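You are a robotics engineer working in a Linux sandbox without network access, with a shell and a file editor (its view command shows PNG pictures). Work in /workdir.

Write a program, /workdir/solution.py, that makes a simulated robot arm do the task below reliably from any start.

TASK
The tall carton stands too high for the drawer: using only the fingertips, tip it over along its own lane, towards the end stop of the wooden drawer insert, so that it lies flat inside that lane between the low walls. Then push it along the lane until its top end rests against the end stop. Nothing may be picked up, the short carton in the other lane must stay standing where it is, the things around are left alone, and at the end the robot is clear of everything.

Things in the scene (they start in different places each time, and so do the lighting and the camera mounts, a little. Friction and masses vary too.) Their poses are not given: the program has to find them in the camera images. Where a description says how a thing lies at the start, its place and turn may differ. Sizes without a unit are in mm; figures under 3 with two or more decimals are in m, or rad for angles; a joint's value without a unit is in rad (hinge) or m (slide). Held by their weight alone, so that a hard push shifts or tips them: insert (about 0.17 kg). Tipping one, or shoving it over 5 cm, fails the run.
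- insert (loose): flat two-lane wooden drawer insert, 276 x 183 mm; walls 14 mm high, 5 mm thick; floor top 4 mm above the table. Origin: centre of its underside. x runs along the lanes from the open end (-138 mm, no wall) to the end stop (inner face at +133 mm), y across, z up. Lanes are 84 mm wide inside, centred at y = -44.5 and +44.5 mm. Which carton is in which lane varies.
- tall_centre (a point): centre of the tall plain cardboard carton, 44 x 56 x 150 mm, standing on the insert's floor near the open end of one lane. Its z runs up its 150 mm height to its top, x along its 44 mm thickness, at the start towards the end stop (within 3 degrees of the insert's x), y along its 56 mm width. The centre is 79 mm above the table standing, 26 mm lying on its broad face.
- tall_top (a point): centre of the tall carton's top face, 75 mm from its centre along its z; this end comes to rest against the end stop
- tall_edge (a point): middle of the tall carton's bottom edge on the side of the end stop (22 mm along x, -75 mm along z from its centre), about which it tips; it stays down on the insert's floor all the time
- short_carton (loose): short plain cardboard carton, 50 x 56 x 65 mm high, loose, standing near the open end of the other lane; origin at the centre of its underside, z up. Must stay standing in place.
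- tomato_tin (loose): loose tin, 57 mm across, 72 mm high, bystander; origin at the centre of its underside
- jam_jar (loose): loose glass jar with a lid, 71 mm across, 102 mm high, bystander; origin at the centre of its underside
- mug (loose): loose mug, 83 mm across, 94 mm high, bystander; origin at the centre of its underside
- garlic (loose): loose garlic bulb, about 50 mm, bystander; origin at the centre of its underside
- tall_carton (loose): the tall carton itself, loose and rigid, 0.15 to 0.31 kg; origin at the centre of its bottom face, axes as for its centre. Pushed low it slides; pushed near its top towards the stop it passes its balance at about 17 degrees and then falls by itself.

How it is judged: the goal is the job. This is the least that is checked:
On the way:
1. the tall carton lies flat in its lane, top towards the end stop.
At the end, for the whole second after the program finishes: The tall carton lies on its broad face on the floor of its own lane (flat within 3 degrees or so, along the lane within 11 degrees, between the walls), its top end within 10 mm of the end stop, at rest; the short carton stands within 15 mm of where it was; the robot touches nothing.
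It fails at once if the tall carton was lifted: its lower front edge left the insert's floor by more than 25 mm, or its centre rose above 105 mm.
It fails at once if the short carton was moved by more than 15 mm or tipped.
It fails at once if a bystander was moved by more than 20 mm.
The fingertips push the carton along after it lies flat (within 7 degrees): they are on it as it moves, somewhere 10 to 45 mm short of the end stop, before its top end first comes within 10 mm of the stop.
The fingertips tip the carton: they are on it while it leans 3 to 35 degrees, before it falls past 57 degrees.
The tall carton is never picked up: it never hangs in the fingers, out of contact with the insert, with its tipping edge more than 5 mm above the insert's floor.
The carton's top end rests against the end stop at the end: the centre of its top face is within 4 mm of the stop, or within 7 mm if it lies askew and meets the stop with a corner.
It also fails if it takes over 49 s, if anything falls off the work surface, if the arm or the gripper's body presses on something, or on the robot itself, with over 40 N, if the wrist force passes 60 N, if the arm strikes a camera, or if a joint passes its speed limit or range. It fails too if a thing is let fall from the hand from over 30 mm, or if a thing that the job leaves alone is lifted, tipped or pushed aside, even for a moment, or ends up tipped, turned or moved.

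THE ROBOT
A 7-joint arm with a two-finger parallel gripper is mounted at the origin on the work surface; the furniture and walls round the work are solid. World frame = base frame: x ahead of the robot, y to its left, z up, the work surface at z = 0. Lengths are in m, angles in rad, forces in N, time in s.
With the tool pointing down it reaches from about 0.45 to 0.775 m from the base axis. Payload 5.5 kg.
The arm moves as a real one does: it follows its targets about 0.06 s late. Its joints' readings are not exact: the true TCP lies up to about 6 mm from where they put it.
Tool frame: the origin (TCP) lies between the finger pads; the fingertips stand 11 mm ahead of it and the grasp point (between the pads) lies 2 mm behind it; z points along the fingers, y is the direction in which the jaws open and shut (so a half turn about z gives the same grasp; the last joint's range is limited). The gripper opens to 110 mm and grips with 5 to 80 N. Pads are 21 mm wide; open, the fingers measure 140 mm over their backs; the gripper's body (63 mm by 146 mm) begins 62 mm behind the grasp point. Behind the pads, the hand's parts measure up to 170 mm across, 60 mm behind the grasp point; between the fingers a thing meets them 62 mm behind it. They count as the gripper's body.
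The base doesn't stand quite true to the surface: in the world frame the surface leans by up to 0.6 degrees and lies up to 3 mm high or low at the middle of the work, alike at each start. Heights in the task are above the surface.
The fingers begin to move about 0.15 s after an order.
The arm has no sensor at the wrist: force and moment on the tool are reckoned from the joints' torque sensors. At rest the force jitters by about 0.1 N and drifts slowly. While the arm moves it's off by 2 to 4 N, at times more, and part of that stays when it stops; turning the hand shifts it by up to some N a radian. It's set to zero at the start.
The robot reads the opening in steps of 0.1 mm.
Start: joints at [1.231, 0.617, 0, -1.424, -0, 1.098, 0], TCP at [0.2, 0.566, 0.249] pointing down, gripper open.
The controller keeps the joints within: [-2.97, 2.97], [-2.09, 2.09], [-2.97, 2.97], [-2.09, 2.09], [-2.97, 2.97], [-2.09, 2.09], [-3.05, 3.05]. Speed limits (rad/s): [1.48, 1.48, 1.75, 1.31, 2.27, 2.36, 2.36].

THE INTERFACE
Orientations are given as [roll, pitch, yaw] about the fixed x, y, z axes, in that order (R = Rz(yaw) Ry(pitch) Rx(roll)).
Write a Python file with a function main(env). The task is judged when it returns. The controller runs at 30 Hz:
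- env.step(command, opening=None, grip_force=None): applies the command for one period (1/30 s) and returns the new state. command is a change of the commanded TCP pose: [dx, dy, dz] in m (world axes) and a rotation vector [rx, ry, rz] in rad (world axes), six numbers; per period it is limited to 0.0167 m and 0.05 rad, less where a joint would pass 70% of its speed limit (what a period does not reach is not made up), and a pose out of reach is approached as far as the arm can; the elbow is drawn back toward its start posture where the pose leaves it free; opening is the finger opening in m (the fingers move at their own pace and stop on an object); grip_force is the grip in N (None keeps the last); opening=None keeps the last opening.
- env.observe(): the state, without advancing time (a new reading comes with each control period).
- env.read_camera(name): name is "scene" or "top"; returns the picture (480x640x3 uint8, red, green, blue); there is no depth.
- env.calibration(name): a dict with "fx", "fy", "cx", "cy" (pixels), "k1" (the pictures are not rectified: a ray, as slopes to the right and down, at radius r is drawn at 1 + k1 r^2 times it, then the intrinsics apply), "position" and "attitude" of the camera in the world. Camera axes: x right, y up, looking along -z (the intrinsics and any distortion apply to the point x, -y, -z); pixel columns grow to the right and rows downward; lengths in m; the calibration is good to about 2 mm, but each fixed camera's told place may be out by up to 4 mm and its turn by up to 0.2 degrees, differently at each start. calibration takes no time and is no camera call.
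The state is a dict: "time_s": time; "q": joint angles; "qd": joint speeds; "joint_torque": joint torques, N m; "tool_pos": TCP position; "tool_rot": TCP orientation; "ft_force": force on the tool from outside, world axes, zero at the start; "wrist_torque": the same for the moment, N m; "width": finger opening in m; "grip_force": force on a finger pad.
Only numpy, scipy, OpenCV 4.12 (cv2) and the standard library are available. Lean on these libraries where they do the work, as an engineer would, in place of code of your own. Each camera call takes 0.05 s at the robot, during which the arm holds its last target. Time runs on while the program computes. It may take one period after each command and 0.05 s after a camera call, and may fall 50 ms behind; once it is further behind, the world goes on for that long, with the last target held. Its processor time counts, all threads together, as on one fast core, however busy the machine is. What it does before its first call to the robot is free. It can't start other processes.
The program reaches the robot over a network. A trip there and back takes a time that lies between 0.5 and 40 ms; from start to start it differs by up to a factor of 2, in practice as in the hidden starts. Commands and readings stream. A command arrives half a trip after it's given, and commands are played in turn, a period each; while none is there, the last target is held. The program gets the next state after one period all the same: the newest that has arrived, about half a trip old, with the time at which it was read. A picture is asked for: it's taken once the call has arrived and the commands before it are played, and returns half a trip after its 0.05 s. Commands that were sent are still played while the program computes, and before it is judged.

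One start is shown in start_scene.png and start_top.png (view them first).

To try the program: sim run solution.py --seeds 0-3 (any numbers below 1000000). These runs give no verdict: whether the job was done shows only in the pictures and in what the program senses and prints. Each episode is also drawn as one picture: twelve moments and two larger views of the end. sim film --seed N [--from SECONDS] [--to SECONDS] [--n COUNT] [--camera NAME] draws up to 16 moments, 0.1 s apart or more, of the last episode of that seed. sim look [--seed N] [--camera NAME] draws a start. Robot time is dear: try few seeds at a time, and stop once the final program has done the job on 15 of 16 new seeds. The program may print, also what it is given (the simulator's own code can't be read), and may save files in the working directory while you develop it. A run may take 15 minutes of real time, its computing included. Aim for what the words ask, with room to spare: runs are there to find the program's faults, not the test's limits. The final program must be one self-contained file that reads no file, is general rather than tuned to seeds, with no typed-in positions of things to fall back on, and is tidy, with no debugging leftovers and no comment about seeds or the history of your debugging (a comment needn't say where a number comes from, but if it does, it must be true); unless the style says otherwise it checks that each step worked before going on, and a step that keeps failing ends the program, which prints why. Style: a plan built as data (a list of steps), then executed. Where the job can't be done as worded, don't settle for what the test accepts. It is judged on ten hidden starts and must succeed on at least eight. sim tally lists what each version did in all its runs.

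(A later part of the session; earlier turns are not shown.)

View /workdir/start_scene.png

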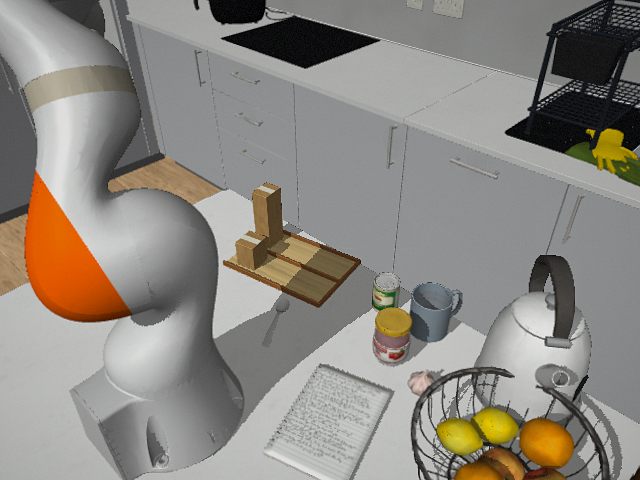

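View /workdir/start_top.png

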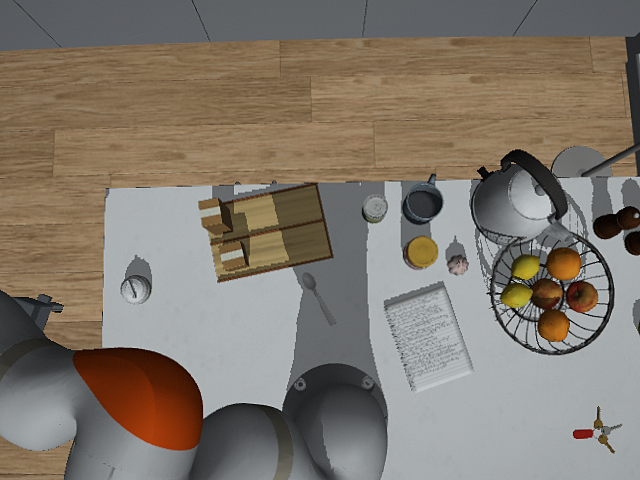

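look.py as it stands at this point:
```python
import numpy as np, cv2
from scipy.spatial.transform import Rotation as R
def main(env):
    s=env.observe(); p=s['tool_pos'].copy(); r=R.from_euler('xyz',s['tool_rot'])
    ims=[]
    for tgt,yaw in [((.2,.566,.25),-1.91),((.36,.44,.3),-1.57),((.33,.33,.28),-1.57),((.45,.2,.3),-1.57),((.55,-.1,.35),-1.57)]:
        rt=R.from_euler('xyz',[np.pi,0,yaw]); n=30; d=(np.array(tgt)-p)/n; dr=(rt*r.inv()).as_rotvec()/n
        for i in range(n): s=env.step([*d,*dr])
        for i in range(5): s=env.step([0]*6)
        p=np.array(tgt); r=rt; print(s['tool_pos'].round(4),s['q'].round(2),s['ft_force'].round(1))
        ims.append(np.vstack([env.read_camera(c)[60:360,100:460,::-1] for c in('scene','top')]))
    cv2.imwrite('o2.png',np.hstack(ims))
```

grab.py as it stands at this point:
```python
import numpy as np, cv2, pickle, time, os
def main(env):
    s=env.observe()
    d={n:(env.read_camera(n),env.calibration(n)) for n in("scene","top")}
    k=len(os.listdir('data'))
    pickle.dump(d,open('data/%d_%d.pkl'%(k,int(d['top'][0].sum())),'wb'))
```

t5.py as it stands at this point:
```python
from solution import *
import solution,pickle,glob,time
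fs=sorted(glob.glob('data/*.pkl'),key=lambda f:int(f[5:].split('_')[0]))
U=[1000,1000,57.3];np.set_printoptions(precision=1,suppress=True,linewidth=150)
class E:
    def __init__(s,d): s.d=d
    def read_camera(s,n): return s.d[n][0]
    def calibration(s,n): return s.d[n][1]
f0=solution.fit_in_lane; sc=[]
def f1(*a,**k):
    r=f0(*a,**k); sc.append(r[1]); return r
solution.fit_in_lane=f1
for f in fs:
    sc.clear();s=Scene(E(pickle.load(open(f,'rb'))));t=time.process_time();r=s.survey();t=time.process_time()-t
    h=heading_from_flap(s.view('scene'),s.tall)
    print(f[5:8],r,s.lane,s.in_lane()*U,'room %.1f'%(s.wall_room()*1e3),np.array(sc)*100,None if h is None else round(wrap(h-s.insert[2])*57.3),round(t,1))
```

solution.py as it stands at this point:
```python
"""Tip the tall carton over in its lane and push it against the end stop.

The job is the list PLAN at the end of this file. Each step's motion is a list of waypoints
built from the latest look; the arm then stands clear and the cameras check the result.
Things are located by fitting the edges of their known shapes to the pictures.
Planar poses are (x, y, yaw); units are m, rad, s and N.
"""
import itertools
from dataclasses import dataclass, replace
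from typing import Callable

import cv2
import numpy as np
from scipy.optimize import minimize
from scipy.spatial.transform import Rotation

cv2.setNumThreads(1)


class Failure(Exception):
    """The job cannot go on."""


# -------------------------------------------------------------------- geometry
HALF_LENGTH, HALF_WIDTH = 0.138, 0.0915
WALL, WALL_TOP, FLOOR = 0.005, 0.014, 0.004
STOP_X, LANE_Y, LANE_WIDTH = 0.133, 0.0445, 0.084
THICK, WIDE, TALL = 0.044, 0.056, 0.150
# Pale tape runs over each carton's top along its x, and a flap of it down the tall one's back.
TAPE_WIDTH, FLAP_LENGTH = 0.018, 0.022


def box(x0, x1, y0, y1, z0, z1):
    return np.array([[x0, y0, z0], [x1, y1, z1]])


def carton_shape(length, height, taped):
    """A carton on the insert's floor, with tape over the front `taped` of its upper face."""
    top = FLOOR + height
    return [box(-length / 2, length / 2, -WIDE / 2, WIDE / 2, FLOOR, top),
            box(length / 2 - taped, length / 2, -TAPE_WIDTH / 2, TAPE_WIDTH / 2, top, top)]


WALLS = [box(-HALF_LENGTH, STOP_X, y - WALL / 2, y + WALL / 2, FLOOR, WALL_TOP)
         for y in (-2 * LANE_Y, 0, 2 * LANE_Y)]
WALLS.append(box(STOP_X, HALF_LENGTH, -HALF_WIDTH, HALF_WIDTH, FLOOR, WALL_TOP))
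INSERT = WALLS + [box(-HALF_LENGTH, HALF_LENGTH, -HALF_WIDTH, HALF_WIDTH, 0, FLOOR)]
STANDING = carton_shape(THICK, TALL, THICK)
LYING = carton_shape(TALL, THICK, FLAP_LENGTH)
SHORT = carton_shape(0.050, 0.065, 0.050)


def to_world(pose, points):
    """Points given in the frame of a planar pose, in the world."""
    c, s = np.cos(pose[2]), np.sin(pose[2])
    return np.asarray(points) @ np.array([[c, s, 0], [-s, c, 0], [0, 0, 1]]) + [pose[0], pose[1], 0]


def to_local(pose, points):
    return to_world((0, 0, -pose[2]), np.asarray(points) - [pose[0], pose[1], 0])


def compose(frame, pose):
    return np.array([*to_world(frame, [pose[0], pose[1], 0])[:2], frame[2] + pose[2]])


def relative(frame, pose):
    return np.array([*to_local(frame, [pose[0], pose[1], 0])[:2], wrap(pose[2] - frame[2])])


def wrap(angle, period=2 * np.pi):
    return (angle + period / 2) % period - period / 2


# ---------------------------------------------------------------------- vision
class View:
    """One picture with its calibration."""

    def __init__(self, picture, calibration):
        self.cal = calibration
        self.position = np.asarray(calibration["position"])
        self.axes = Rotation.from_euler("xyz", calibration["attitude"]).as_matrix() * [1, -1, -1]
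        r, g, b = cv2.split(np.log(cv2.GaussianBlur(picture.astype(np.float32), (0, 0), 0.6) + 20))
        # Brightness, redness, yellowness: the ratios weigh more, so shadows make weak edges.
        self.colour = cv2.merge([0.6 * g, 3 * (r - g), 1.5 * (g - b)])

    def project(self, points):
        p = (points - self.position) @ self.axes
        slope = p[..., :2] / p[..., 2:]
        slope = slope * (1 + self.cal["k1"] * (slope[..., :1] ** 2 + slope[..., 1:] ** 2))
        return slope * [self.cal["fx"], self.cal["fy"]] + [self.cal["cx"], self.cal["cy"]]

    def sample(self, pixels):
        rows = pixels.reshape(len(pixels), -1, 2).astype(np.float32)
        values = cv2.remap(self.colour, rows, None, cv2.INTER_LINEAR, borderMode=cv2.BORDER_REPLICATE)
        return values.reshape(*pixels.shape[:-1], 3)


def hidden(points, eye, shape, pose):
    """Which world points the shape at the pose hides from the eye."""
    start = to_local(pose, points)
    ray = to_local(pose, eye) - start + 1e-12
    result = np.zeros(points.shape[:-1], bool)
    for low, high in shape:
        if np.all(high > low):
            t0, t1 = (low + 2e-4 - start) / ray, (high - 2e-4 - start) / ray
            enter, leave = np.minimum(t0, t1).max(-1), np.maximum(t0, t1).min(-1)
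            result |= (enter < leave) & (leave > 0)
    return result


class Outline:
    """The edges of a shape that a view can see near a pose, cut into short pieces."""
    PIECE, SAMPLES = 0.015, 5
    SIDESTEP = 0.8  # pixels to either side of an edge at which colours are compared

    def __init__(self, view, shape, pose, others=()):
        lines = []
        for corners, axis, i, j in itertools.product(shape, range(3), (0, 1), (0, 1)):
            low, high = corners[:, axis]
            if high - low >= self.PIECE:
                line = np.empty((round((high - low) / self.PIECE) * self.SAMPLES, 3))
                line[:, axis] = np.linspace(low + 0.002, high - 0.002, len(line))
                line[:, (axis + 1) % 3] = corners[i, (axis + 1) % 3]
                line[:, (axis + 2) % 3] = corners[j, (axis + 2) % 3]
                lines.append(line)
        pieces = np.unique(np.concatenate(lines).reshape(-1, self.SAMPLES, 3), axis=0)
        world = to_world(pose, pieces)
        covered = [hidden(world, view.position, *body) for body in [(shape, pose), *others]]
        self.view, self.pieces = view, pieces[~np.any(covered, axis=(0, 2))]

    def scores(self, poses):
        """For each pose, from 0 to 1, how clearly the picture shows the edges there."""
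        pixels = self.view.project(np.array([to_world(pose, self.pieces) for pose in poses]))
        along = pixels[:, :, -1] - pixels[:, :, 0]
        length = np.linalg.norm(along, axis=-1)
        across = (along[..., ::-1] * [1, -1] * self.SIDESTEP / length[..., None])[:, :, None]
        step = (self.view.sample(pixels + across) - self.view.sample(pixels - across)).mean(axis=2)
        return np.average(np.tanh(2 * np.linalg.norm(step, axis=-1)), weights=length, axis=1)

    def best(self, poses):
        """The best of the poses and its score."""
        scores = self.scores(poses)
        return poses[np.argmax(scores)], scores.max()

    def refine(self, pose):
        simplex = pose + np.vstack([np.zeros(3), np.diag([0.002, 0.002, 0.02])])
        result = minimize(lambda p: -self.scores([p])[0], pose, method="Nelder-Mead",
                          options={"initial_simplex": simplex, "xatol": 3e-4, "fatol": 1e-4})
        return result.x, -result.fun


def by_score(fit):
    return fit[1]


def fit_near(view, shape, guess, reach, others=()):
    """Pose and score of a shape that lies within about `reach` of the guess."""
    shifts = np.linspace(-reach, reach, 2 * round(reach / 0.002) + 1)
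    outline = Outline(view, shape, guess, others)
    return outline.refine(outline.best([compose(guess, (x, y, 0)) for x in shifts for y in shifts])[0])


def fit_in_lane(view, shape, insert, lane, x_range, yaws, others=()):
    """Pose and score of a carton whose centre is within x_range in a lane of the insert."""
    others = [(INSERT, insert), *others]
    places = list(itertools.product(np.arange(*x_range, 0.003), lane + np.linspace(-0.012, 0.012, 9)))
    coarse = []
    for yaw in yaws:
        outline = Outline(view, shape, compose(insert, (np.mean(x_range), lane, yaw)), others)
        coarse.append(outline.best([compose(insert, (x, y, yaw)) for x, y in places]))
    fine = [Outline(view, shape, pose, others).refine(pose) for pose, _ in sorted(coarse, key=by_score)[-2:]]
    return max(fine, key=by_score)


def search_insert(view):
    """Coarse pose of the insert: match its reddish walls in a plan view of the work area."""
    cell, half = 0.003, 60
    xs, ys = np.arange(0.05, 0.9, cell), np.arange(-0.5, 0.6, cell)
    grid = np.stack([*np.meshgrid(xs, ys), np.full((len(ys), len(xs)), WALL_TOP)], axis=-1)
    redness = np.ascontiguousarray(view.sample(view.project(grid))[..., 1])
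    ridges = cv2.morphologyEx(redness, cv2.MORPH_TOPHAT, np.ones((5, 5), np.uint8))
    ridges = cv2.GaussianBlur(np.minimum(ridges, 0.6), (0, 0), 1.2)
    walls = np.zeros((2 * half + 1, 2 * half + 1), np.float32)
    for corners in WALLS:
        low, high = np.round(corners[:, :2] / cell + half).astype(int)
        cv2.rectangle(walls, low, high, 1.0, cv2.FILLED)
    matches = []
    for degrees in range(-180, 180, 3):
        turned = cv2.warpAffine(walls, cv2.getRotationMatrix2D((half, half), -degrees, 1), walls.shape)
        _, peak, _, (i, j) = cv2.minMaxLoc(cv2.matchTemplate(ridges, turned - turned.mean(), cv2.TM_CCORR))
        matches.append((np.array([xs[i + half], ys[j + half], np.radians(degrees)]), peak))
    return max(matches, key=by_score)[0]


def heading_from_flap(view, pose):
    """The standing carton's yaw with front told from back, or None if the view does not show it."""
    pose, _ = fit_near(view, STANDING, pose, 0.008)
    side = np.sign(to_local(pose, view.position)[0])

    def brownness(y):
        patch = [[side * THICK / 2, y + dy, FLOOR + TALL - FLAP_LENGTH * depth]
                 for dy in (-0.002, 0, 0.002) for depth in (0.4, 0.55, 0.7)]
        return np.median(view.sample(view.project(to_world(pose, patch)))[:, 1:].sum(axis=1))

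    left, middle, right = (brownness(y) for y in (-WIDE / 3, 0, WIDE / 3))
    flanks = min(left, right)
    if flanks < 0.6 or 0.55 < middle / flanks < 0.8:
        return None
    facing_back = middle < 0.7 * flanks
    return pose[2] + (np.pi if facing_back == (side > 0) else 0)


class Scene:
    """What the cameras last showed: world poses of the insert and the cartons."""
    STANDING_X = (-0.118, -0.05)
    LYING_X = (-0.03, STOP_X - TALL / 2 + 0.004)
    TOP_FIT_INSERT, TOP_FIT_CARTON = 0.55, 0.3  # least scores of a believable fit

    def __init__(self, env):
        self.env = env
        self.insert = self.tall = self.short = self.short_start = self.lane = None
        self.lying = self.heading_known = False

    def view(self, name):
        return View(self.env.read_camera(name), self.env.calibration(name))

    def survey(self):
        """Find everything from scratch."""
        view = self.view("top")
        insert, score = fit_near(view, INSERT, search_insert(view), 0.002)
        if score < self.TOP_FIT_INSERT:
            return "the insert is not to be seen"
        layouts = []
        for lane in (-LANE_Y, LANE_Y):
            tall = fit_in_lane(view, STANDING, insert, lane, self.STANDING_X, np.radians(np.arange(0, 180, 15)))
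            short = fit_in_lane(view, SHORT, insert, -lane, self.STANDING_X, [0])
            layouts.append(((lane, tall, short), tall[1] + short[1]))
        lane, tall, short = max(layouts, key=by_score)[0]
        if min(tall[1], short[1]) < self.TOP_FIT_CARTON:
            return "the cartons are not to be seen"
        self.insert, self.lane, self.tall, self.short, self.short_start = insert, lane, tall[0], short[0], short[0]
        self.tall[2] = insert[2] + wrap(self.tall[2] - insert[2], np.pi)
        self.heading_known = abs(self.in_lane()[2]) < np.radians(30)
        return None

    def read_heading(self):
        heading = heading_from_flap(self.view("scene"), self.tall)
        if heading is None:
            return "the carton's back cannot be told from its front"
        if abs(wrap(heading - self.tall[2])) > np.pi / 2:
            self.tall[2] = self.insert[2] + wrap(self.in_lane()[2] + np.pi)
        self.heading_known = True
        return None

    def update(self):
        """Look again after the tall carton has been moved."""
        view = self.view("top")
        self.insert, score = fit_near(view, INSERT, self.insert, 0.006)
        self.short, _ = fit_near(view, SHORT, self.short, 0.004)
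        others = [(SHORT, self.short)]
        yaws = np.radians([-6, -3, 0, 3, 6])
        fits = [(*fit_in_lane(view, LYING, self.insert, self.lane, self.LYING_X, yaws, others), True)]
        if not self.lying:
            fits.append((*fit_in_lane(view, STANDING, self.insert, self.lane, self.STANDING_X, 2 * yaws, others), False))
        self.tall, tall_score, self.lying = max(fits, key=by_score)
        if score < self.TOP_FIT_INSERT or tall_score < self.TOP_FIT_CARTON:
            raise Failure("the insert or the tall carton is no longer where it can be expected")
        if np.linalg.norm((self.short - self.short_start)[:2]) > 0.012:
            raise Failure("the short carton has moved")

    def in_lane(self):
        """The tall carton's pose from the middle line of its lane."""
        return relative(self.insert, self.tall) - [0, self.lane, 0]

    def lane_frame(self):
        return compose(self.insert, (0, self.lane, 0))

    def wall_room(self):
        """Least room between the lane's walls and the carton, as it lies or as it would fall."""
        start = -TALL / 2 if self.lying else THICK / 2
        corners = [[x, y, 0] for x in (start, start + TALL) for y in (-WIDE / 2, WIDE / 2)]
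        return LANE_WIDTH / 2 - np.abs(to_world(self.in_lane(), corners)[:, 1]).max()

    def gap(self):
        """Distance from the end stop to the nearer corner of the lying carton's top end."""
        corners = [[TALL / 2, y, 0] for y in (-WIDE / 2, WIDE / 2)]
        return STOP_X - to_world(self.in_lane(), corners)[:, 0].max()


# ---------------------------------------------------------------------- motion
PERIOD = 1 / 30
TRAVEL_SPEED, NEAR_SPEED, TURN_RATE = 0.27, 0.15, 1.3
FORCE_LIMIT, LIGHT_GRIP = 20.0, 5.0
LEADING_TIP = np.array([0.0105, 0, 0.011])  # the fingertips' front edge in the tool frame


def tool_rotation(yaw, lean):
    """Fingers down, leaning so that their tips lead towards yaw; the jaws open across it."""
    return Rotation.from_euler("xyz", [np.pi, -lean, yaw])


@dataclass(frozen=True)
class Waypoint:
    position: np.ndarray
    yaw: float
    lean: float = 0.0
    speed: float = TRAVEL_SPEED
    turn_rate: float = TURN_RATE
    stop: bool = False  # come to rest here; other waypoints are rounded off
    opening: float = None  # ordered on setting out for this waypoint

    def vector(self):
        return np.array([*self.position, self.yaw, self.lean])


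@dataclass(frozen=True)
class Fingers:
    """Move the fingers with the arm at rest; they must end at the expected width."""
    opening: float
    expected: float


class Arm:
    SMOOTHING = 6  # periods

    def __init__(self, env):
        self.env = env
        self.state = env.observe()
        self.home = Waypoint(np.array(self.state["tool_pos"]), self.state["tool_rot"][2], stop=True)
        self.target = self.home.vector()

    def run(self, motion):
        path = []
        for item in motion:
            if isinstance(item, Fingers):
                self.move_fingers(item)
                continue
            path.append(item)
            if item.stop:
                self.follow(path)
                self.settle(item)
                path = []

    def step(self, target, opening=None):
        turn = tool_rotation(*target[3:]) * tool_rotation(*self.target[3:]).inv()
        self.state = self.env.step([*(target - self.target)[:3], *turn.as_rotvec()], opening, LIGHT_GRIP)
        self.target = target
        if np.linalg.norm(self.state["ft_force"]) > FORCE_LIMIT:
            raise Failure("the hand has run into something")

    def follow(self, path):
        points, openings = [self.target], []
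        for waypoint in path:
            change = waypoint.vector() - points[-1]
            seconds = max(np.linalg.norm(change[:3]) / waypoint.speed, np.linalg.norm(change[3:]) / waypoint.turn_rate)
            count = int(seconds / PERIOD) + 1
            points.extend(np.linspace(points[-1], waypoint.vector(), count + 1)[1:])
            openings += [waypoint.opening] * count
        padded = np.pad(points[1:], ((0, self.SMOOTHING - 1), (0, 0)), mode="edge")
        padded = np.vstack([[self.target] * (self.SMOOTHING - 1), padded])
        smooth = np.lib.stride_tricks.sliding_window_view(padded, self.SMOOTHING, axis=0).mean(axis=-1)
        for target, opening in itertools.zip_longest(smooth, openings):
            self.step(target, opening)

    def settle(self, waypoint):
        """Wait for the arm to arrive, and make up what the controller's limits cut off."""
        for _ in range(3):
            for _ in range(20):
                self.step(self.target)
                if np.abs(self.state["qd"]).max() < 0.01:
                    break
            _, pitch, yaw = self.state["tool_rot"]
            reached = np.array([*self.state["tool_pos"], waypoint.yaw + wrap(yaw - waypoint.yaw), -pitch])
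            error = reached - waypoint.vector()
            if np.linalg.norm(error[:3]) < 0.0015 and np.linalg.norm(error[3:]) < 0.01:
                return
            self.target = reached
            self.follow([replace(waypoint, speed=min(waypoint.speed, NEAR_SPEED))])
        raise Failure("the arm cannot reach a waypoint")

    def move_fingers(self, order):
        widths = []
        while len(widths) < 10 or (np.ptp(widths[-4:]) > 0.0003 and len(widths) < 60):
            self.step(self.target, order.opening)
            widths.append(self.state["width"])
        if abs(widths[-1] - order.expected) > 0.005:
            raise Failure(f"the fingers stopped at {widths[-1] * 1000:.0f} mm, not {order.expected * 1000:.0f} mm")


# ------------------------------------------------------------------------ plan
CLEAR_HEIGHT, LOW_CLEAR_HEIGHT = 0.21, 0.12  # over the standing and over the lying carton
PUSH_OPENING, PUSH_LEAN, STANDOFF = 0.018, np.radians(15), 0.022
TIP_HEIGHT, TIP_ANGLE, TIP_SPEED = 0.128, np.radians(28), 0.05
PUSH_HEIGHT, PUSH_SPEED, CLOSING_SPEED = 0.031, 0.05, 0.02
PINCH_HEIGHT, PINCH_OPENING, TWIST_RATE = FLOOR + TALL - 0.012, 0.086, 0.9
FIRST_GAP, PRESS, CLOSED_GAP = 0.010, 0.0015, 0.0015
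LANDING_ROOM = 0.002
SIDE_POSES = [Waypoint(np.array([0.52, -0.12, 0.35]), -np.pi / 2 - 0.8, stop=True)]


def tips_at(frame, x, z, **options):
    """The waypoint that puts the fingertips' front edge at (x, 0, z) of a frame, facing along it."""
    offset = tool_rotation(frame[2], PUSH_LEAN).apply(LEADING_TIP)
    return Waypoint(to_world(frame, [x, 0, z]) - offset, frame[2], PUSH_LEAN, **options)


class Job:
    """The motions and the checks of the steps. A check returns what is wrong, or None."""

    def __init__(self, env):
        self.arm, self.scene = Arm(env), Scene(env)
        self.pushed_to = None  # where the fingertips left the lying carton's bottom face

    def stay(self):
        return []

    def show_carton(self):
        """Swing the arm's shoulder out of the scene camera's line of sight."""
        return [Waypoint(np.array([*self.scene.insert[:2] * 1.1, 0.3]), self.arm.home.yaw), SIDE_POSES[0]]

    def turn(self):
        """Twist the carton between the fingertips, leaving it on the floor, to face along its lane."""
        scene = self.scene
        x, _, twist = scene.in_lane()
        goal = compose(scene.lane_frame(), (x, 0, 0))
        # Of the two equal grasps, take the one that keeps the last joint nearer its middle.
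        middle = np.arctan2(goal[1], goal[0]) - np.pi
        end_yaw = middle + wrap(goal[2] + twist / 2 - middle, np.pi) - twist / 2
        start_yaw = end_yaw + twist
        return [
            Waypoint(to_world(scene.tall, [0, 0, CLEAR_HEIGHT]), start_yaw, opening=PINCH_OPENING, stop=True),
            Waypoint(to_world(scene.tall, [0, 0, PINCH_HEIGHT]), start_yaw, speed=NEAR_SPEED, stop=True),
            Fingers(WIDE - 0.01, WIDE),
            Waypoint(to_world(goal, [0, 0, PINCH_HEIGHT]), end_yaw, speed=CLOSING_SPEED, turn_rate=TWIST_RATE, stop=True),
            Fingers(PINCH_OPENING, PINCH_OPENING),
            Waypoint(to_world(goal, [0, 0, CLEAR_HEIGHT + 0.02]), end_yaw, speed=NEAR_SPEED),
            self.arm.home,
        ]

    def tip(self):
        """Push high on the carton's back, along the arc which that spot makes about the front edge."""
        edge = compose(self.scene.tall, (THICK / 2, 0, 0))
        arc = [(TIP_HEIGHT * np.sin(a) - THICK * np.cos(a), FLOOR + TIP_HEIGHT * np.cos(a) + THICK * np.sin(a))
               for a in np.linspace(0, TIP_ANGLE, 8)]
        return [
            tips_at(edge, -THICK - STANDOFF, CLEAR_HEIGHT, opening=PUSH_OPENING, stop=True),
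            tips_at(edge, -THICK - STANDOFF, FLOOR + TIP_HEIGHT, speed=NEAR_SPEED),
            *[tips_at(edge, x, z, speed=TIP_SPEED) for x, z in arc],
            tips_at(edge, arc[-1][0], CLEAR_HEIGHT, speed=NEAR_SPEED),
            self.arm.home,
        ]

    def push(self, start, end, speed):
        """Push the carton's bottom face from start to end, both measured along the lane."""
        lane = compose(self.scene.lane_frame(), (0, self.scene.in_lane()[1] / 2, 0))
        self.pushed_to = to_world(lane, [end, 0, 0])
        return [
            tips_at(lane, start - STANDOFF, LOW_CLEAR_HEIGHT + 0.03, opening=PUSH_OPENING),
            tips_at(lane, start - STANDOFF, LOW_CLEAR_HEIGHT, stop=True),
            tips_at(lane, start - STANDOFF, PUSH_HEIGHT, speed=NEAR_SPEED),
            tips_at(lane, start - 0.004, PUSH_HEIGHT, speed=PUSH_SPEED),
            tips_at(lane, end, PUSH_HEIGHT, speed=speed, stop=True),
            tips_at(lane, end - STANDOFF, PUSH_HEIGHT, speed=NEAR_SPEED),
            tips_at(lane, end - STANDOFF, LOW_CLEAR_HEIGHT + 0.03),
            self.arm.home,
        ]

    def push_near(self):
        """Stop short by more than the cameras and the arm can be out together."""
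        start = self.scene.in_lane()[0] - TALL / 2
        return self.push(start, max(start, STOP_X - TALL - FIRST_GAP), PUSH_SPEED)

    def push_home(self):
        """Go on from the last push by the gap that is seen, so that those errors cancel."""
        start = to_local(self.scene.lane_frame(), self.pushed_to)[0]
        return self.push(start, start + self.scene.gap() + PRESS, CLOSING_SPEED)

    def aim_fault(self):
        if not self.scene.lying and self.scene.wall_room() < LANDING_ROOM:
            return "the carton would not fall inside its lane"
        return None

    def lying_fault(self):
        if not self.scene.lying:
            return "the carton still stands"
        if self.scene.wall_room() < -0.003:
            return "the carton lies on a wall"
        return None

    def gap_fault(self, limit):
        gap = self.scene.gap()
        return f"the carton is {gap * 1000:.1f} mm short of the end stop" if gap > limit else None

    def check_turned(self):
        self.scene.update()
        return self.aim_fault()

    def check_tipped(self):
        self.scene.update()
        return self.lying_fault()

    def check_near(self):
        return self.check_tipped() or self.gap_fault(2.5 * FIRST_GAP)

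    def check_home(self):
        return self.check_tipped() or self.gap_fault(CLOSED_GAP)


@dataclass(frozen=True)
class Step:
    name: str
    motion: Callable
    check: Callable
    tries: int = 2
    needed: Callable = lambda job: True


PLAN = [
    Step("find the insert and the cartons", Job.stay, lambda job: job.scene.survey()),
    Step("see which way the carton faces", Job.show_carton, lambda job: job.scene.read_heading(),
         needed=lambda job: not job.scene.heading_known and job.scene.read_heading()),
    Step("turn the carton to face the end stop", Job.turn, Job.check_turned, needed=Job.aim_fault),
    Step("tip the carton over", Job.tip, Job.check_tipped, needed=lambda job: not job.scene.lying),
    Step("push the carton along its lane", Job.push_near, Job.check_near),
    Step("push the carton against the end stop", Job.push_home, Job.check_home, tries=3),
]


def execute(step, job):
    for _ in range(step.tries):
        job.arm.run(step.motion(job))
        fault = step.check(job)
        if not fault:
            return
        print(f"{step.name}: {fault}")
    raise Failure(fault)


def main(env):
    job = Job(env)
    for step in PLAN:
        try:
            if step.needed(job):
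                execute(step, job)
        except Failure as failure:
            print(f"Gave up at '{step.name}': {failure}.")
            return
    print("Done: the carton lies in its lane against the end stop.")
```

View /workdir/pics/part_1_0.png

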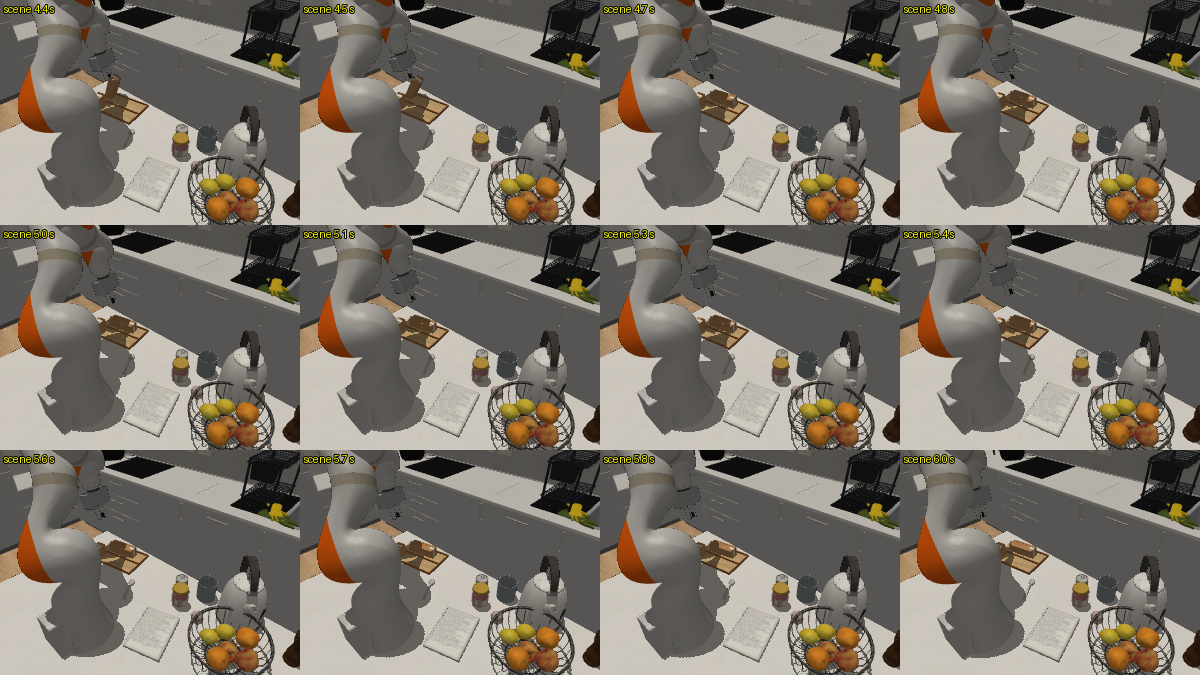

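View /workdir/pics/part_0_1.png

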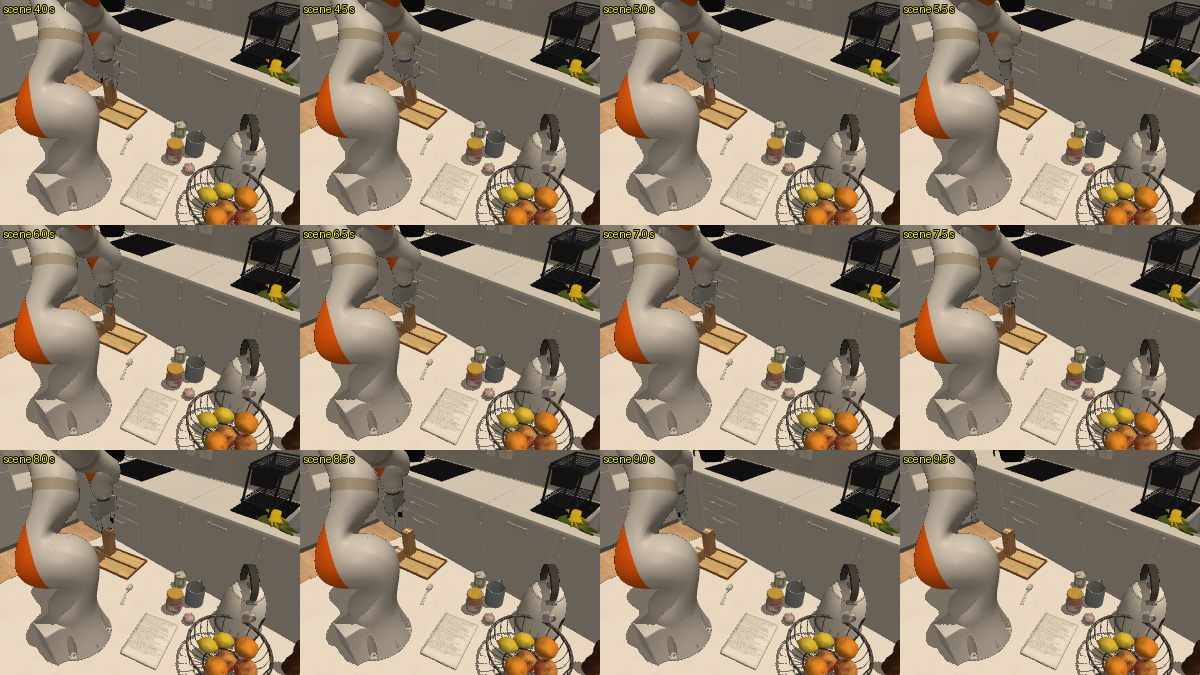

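```bash
cd /workdir; sed -i 's/for tgt,yaw in .*/for tgt,yaw in [((.45,.25,.3),-1.9),((.55,-.05,.35),-1.9),((.5,-.15,.4),-1.9),((.68,-.15,.35),-1.9),((.62,-.32,.45),-1.9)]:/; s/n=30;/n=38;/; s/ims.append.*/ims.append(cv2.resize(env.read_camera("scene")[140:300,140:300,::-1],None,fx=2.4,fy=2.4))/' look.py; sim run look.py --seeds 8;  for s in $(seq 60 119); do sim look --seed $s --camera scene; done | awk '{print $2}' > l.txt; python3 -c "
import cv2,numpy as np
t=[cv2.resize(cv2.imread(f.strip())[145:250,185:310],None,fx=1.55,fy=1.55,interpolation=cv2.INTER_CUBIC) for f in open('l.txt')]
for i,x in enumerate(t): cv2.putText(x,str(i+60),(145,20),0,.6,(0,0,255),2)
cv2.imwrite('m_scene.png',np.vstack([np.hstack(t[i:i+10]) for i in range(0,60,10)]))"
```

View /workdir/o2.png

View /workdir/m_scene.png

```text
seed 8: ran (8.86 s)
  peaks (forces smoothed over 0.04 s; joint_speed as a share of its limit): {'wrist_N': 8.04, 'joint_speed': 0.5}
  printed:
    [0.4503 0.2495 0.3   ] [ 0.59  0.38 -0.11 -1.65  0.05  1.11 -0.77] [ 0.7  2.  -0.3]
    [ 0.55   -0.0505  0.35  ] [ 0.04  0.42 -0.18 -1.46  0.08  1.27 -1.39] [ 0.2  1.7 -1.3]
    [ 0.5    -0.1502  0.4001] [-0.18  0.32 -0.15 -1.47  0.05  1.35 -1.57] [ 1.6  2.4 -0.3]
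    [ 0.68   -0.1499  0.3496] [-0.19  0.79 -0.07 -0.87  0.05  1.49 -1.48] [-0.5  0.2  0.6]
    [ 0.6199 -0.3203  0.45  ] [-0.46  0.81 -0.05 -0.58  0.04  1.75 -1.73] [ 0.3 -0.1  0.8]
seed 8 drawn, picture: /workdir/pics/film_28_8.png
1 run
```

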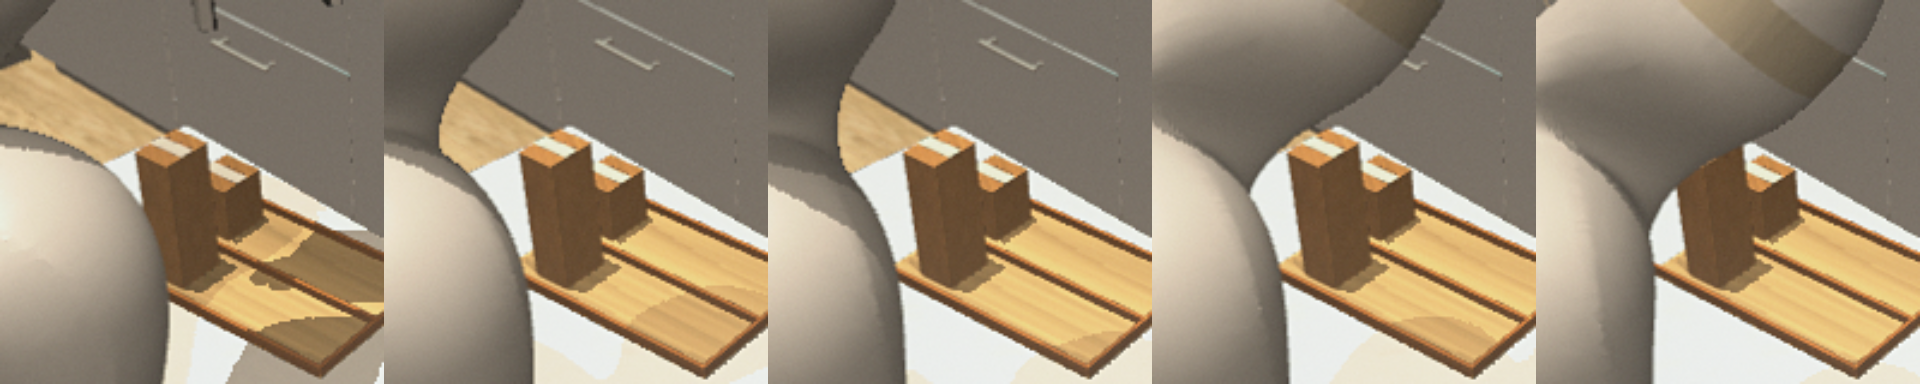

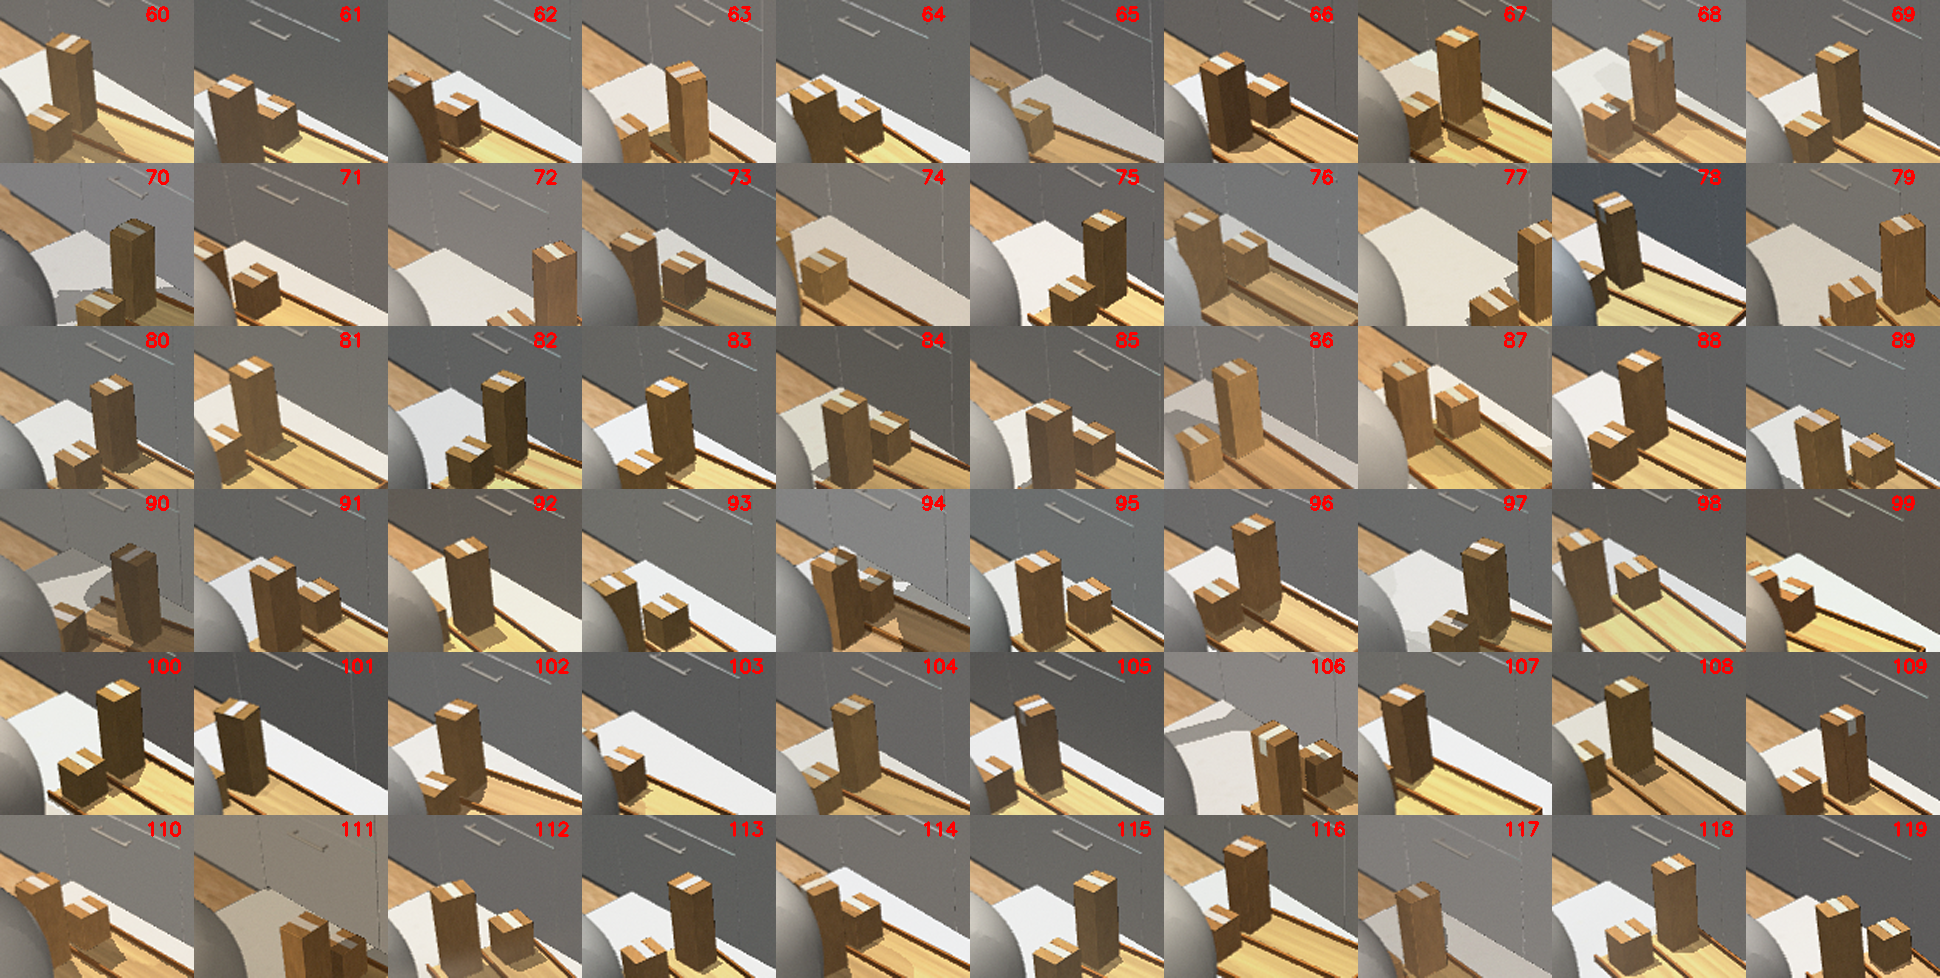

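```bash
cd /workdir; for s in 63 65 68 70 71 74 76 78 86 90 99 103 105 106 109 111 114 117 62 110; do sim run grab.py --seeds $s >/dev/null; done
python3 - <<'E'
s=open('solution.py').read()
def rep(a,b):
    global s
    assert s.count(a)==1,a
    s=s.replace(a,b)
rep('''    """The standing carton's yaw with front told from back, or None if the view does not show it."""''',
'''    """The standing carton's yaw, with its back told by the flap; None if the view leaves it open."""''')
rep('''    flanks = min(left, right)
    if flanks < 0.6 or 0.55 < middle / flanks < 0.8:
        return None
    facing_back = middle < 0.7 * flanks
    return pose[2] + (np.pi if facing_back == (side > 0) else 0)
''','''    flanks = min(left, right)
    # The arm is as pale as the tape, so bare cardboard must show on both sides.
    if flanks < max(0.6, 0.7 * left, 0.7 * right) or 0.6 < middle / flanks < 0.8:
        return None
    flap_seen = middle < 0.7 * flanks
    return pose[2] + (np.pi if flap_seen == (side > 0) else 0)
''')
rep('''    TOP_FIT_INSERT, TOP_FIT_CARTON = 0.55, 0.3  # least scores of a believable fit
''','''    STANDING_YAWS, LYING_YAWS = np.radians(np.arange(0, 180, 15)), np.radians(np.arange(-9, 10, 3))
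    INSERT_SCORE, CARTON_SCORE = 0.55, 0.3  # the least that a fit must reach
''')
s=s.replace('TOP_FIT_INSERT','INSERT_SCORE').replace('TOP_FIT_CARTON','CARTON_SCORE')
rep('self.STANDING_X, np.radians(np.arange(0, 180, 15)))','self.STANDING_X, self.STANDING_YAWS)')
rep('''        self.lying = self.heading_known = False
''','''        self.lying = False
''')
rep('''        self.tall[2] = insert[2] + wrap(self.tall[2] - insert[2], np.pi)
        self.heading_known = abs(self.in_lane()[2]) < np.radians(30)
''','')
rep('''        if abs(wrap(heading - self.tall[2])) > np.pi / 2:
            self.tall[2] = self.insert[2] + wrap(self.in_lane()[2] + np.pi)
        self.heading_known = True
        return None
''','''        self.face(heading)
        return None

    def face(self, heading):
        """Of the two yaws that give the same outline, take the one nearer the heading."""
        self.tall[2] = heading + wrap(self.tall[2] - heading, np.pi)
''')
rep('''        yaws = np.radians([-6, -3, 0, 3, 6])
        fits = [(*fit_in_lane(view, LYING, self.insert, self.lane, self.LYING_X, yaws, others), True)]
        if not self.lying:
            fits.append((*fit_in_lane(view, STANDING, self.insert, self.lane, self.STANDING_X, 2 * yaws, others), False))
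        self.tall, tall_score, self.lying = max(fits, key=by_score)
''','''        where = (self.insert, self.lane)
        fits = [(*fit_in_lane(view, LYING, *where, self.LYING_X, self.LYING_YAWS, others), True)]
        if not self.lying:
            fits.append((*fit_in_lane(view, STANDING, *where, self.STANDING_X, self.STANDING_YAWS, others), False))
        self.tall, tall_score, self.lying = max(fits, key=by_score)
        self.face(self.insert[2])
''')
a=s.index('    def settle'); b=s.index('    def move_fingers')
s=s[:a]+'''    def settle(self, waypoint):
        """Wait for the arm to arrive, and make up what the controller's limits cut off."""
        for _ in range(3):
            for _ in range(12):
                self.step(self.target)
                _, pitch, yaw = self.state["tool_rot"]
                reached = np.array([*self.state["tool_pos"], waypoint.yaw + wrap(yaw - waypoint.yaw), -pitch])
                error = reached - waypoint.vector()
                if np.linalg.norm(error[:3]) < 0.0008 and np.linalg.norm(error[3:]) < 0.006:
                    return
            self.target = reached
            self.follow([waypoint])
        raise Failure("the arm cannot reach a waypoint")

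'''+s[b:]
rep('dataclass, replace','dataclass')
rep('''FIRST_GAP, PRESS, CLOSED_GAP = 0.010, 0.0015, 0.0015
LANDING_ROOM = 0.002
SIDE_POSES = [Waypoint(np.array([0.52, -0.12, 0.35]), -np.pi / 2 - 0.8, stop=True)]
''','''TWIST_SINK = 0.001  # keeps the carton's weight on the floor while it is twisted
FIRST_GAP, PRESS, CLOSED_GAP = 0.010, 0.002, 0.001
LANDING_ROOM = 0.002
# Hand positions at which the arm's shoulder is out of the scene camera's line of sight.
ASIDE = [np.array([0.50, -0.15, 0.40]), np.array([0.45, -0.26, 0.46])]
''')
a=s.index('        self.pushed_to = None'); b=s.index('    def tip(')
s=s[:a]+'''        self.aside = itertools.cycle(ASIDE)
        self.hand_offset = 0.0  # how far across the lane a twist leaves the carton from where it was sent
        self.pushed_to = None  # where the fingertips left the lying carton's bottom face

    def stay(self):
        return []

    def swing_aside(self):
        """Pass high over the insert to where the arm does not hide the carton."""
        over = Waypoint(to_world(self.scene.insert, [0, 0, ASIDE[0][2] - 0.1]), self.arm.home.yaw)
        aside = Waypoint(next(self.aside), self.arm.home.yaw, stop=True)
        return [over, aside] if self.arm.target[1] > over.position[1] else [aside]

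    def turn(self):
        """Twist the carton between the fingertips, leaving it on the floor, to face along its lane."""
        lane = self.scene.lane_frame()
        x, y, twist = self.scene.in_lane()
        start, goal = compose(lane, (x, y - self.hand_offset, 0)), compose(lane, (x, -self.hand_offset, 0))
        # Of the two equal grasps, take the one that keeps the last joint nearer its middle.
        middle = np.arctan2(goal[1], goal[0]) - np.pi
        end_yaw = middle + wrap(goal[2] + twist / 2 - middle, np.pi) - twist / 2
        start_yaw = end_yaw + twist
        return [
            Waypoint(to_world(start, [0, 0, CLEAR_HEIGHT]), start_yaw, opening=PINCH_OPENING, stop=True),
            Waypoint(to_world(start, [0, 0, PINCH_HEIGHT]), start_yaw, speed=NEAR_SPEED, stop=True),
            Fingers(WIDE - 0.01, WIDE),
            Waypoint(to_world(goal, [0, 0, PINCH_HEIGHT - TWIST_SINK]), end_yaw,
                     speed=CLOSING_SPEED, turn_rate=TWIST_RATE, stop=True),
            Fingers(PINCH_OPENING, PINCH_OPENING),
            Waypoint(to_world(goal, [0, 0, CLEAR_HEIGHT + 0.02]), end_yaw, speed=NEAR_SPEED),
            self.arm.home,
        ]

'''+s[b:]
rep('''        lane = compose(self.scene.lane_frame(), (0, self.scene.in_lane()[1] / 2, 0))
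''','''        bottom = to_world(self.scene.in_lane(), [-TALL / 2, 0, 0])
        lane = compose(self.scene.lane_frame(), (0, bottom[1], 0))
''')
a=s.index('    def aim_fault'); b=s.index('@dataclass(frozen=True)\nclass Step')
s=s[:a]+'''    def aim_fault(self):
        if abs(self.scene.in_lane()[2]) > np.pi / 2 or self.scene.wall_room() < LANDING_ROOM:
            return "the carton would not fall along its lane"
        return None

    def check_turned(self):
        self.scene.update()
        if self.scene.lying:
            return None
        self.hand_offset += self.scene.in_lane()[1]
        return self.aim_fault()

    def check_tipped(self):
        self.scene.update()
        return None if self.scene.lying else "the carton still stands"

    def check_gap(self, limit):
        self.scene.update()
        if self.scene.wall_room() < -0.003:
            raise Failure("the carton lies on a wall of its lane")
        gap = self.scene.gap()
        return f"the carton is {gap * 1000:.1f} mm short of the end stop" if gap > limit else None


'''+s[b:]
a=s.index('PLAN = ['); b=s.index('def execute')
s=s[:a]+'''PLAN = [
    Step("find the insert and the cartons", Job.stay, lambda job: job.scene.survey()),
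    Step("see which way the carton faces", Job.swing_aside, lambda job: job.scene.read_heading(),
         needed=lambda job: job.scene.read_heading() is not None),
    Step("turn the carton to face the end stop", Job.turn, Job.check_turned,
         needed=lambda job: job.aim_fault() is not None),
    Step("tip the carton over", Job.tip, Job.check_tipped, needed=lambda job: not job.scene.lying),
    Step("push the carton along its lane", Job.push_near, lambda job: job.check_gap(2.5 * FIRST_GAP)),
    Step("push the carton against the end stop", Job.push_home, lambda job: job.check_gap(CLOSED_GAP), tries=3),
]


'''+s[b:]
open('solution.py','w').write(s)
E
sed 's/^    flanks = min(left, right)/    flanks = min(left, right); print("     flap %.2f %.2f %.2f  ratio %.2f"%(left,middle,right,middle\/flanks),end=" ")/' solution.py > solp.py; sed -i 's/import solution,/import solp as solution,/; s/from solution import/from solp import/' t5.py; OMP_NUM_THREADS=1 python3 t5.py
```

```text
     flap 1.08 1.06 1.10  ratio 0.97 0_1 None 0.0445 [-104.6    2.6    1.6] room 6.6 [51.6 32.8 66.9 68.3] 5 1.2
     flap 1.54 0.31 1.57  ratio 0.20 1_1 None 0.0445 [-80.4   3.9  91.1] room -134.4 [52.6 38.  66.1 69.6] 90 1.1
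     flap 1.11 1.10 1.08  ratio 1.02 2_1 None -0.0445 [-84.5  -3.2 177.7] room 10.3 [66.7 66.2 50.  51.5] -1 1.3
     flap 1.31 1.31 1.33  ratio 1.00 3_1 None 0.0445 [-99.7   1.2 176.8] room 3.2 [48.1 62.2 72.9 69. ] -5 1.2
     flap 1.01 1.02 0.98  ratio 1.04 4_1 None 0.0445 [-86.6   0.4 177.9] room 7.2 [58.2 53.1 69.3 81.7] -3 1.1
     flap 0.26 1.43 1.42  ratio 5.55 5_1 None -0.0445 [-104.2   -1.1   -1.9] room 7.2 [79.1 75.7 55.1 52.1] None 1.2
     flap 1.21 1.24 1.25  ratio 1.02 6_1 None -0.0445 [-76.9   0.6  -2.1] room 8.2 [59.8 62.1 41.1 47.2] -2 1.1
     flap 0.97 0.97 0.99  ratio 1.00 7_1 None 0.0445 [-88.5  -0.6   0.8] room 12.1 [53.3 56.  68.1 72.9] -1 1.1
     flap 0.11 0.18 1.19  ratio 1.56 8_1 None -0.0445 [-84.9   3.1   1.1] room 7.7 [71.5 75.4 59.2 57.1] None 1.2
     flap 1.29 1.29 1.28  ratio 1.01 9_1 None -0.0445 [-80.4  -1.1 179. ] room 12.1 [72.9 75.8 61.5 60.7] 2 1.2
     flap 1.33 1.35 1.38  ratio 1.01 10_ None -0.0445 [-103.7    3.    -2.9] room 8.2 [68.4 63.7 50.4 35.5] -5 1.1
     flap 1.14 1.15 1.18  ratio 1.01 11_ None 0.0445 [-95.    3.9   2.6] room 2.4 [43.3 38.1 55.  60.2] 0 1.1
     flap 1.30 0.34 1.40  ratio 0.26 12_ None 0.0445 [-96.4  -6.   89.9] room -124.0 [31.1 29.1 55.5 51.1] 87 1.1
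     flap 0.05 0.04 0.06  ratio 0.82 13_ None -0.0445 [-74.8  -1.7 105.2] room -129.6 [57.8 63.3 45.9 32.5] None 1.2
     flap 1.37 0.24 1.44  ratio 0.17 14_ None 0.0445 [-87.3  -0.7  95.8] room -131.3 [54.1 40.9 70.3 73.2] 94 1.3
     flap 1.43 1.39 1.43  ratio 0.97 15_ None 0.0445 [-80.5   1.1  92. ] room -132.0 [43.1 35.9 68.4 64.9] -95 1.2
     flap 1.23 0.23 1.36  ratio 0.19 16_ None -0.0445 [-65.7   6.9  92.5] room -138.0 [68.7 68.7 57.  37.9] 89 1.2
     flap 1.23 0.09 1.33  ratio 0.08 17_ None 0.0445 [-87.5  -0.3  98.2] room -131.9 [43.9 33.5 63.7 63.8] 97 1.2
     flap 0.90 0.81 0.70  ratio 1.15 18_ None -0.0445 [-97.5   6.5  82.1] room -138.8 [76.2 71.8 53.8 44.2] -98 1.1
     flap 1.28 1.27 0.90  ratio 1.40 19_ None -0.0445 [ -94.2   -3.6 -179.8] room 9.8 [70.4 71.1 54.8 61.9] 1 1.1
     flap 1.31 1.31 1.32  ratio 1.00 20_ None -0.0445 [-94.3  -3.7   1.9] room 11.1 [60.5 59.8 49.  48.1] 2 1.4
     flap 1.22 1.21 1.21  ratio 1.01 21_ None 0.0445 [-101.2   -0.2  179.6] room 12.9 [48.3 43.1 68.4 67.3] 1 1.3
     flap 1.47 1.48 1.46  ratio 1.01 22_ None 0.0445 [-90.2   0.4 178.6] room 9.4 [46.6 56.7 65.7 70.6] 1 1.2
     flap 1.17 1.21 1.20  ratio 1.03 23_ None 0.0445 [-86.5  -3.3   0.5] room 10.9 [42.9 56.6 64.5 54.1] 1 1.4
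     flap 1.36 1.34 1.34  ratio 0.99 24_ None 0.0445 [-52.1  -2.   78.1] room -130.0 [39.4 37.2 58.  60.5] -103 1.8
     flap 0.08 0.91 0.09  ratio 11.52 25_ None -0.0445 [-101.4    1.7    0.1] room 12.0 [65.5 64.5 46.7 54.8] None 2.2
     flap 1.02 0.11 1.04  ratio 0.10 26_ None 0.0445 [-61.1  -0.4   7.2] room -7.0 [39.2 50.3 56.6 53.3] -172 2.1
     flap 1.13 1.14 1.13  ratio 1.01 27_ None 0.0445 [-89.   -2.  178.6] room 11.6 [42.  34.4 53.7 57.7] 0 2.1
     flap 1.40 1.35 0.27  ratio 5.08 28_ None -0.0445 [-100.5   -3.9  178.2] room 10.9 [60.1 60.1 44.9 51. ] None 2.0
     flap 0.21 0.22 1.40  ratio 1.03 29_ None -0.0445 [-89.7  -0.1   0.9] room 11.3 [65.2 62.5 42.3 51.5] None 1.9
     flap 1.05 1.06 1.07  ratio 1.01 30_ None -0.0445 [-103.    -2.1    0.7] room 12.1 [62.7 62.8 52.  53.7] -8 2.0
     flap 0.80 -0.07 0.91  ratio -0.09 31_ None 0.0445 [-93.6   0.8  71.5] room -130.8 [45.2 33.  71.1 71.8] 69 2.0
     flap 1.37 1.38 1.37  ratio 1.01 32_ None 0.0445 [-96.5  -1.   -2. ] room 7.0 [33.3 48.8 55.7 47.8] -3 1.7
Traceback (most recent call last):
  File "/workdir/t5.py", line 15, in <module>
    h=heading_from_flap(s.view('scene'),s.tall)
  File "/workdir/solp.py", line 198, in heading_from_flap
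    pose, _ = fit_near(view, STANDING, pose, 0.008)
              ~~~~~~~~^^^^^^^^^^^^^^^^^^^^^^^^^^^^^
  File "/workdir/solp.py", line 160, in fit_near
    outline = Outline(view, shape, guess, others)
  File "/workdir/solp.py", line 128, in __init__
    world = to_world(pose, pieces)
  File "/workdir/solp.py", line 55, in to_world
    c, s = np.cos(pose[2]), np.sin(pose[2])
                  ~~~~^^^
TypeError: 'NoneType' object is not subscriptable
```

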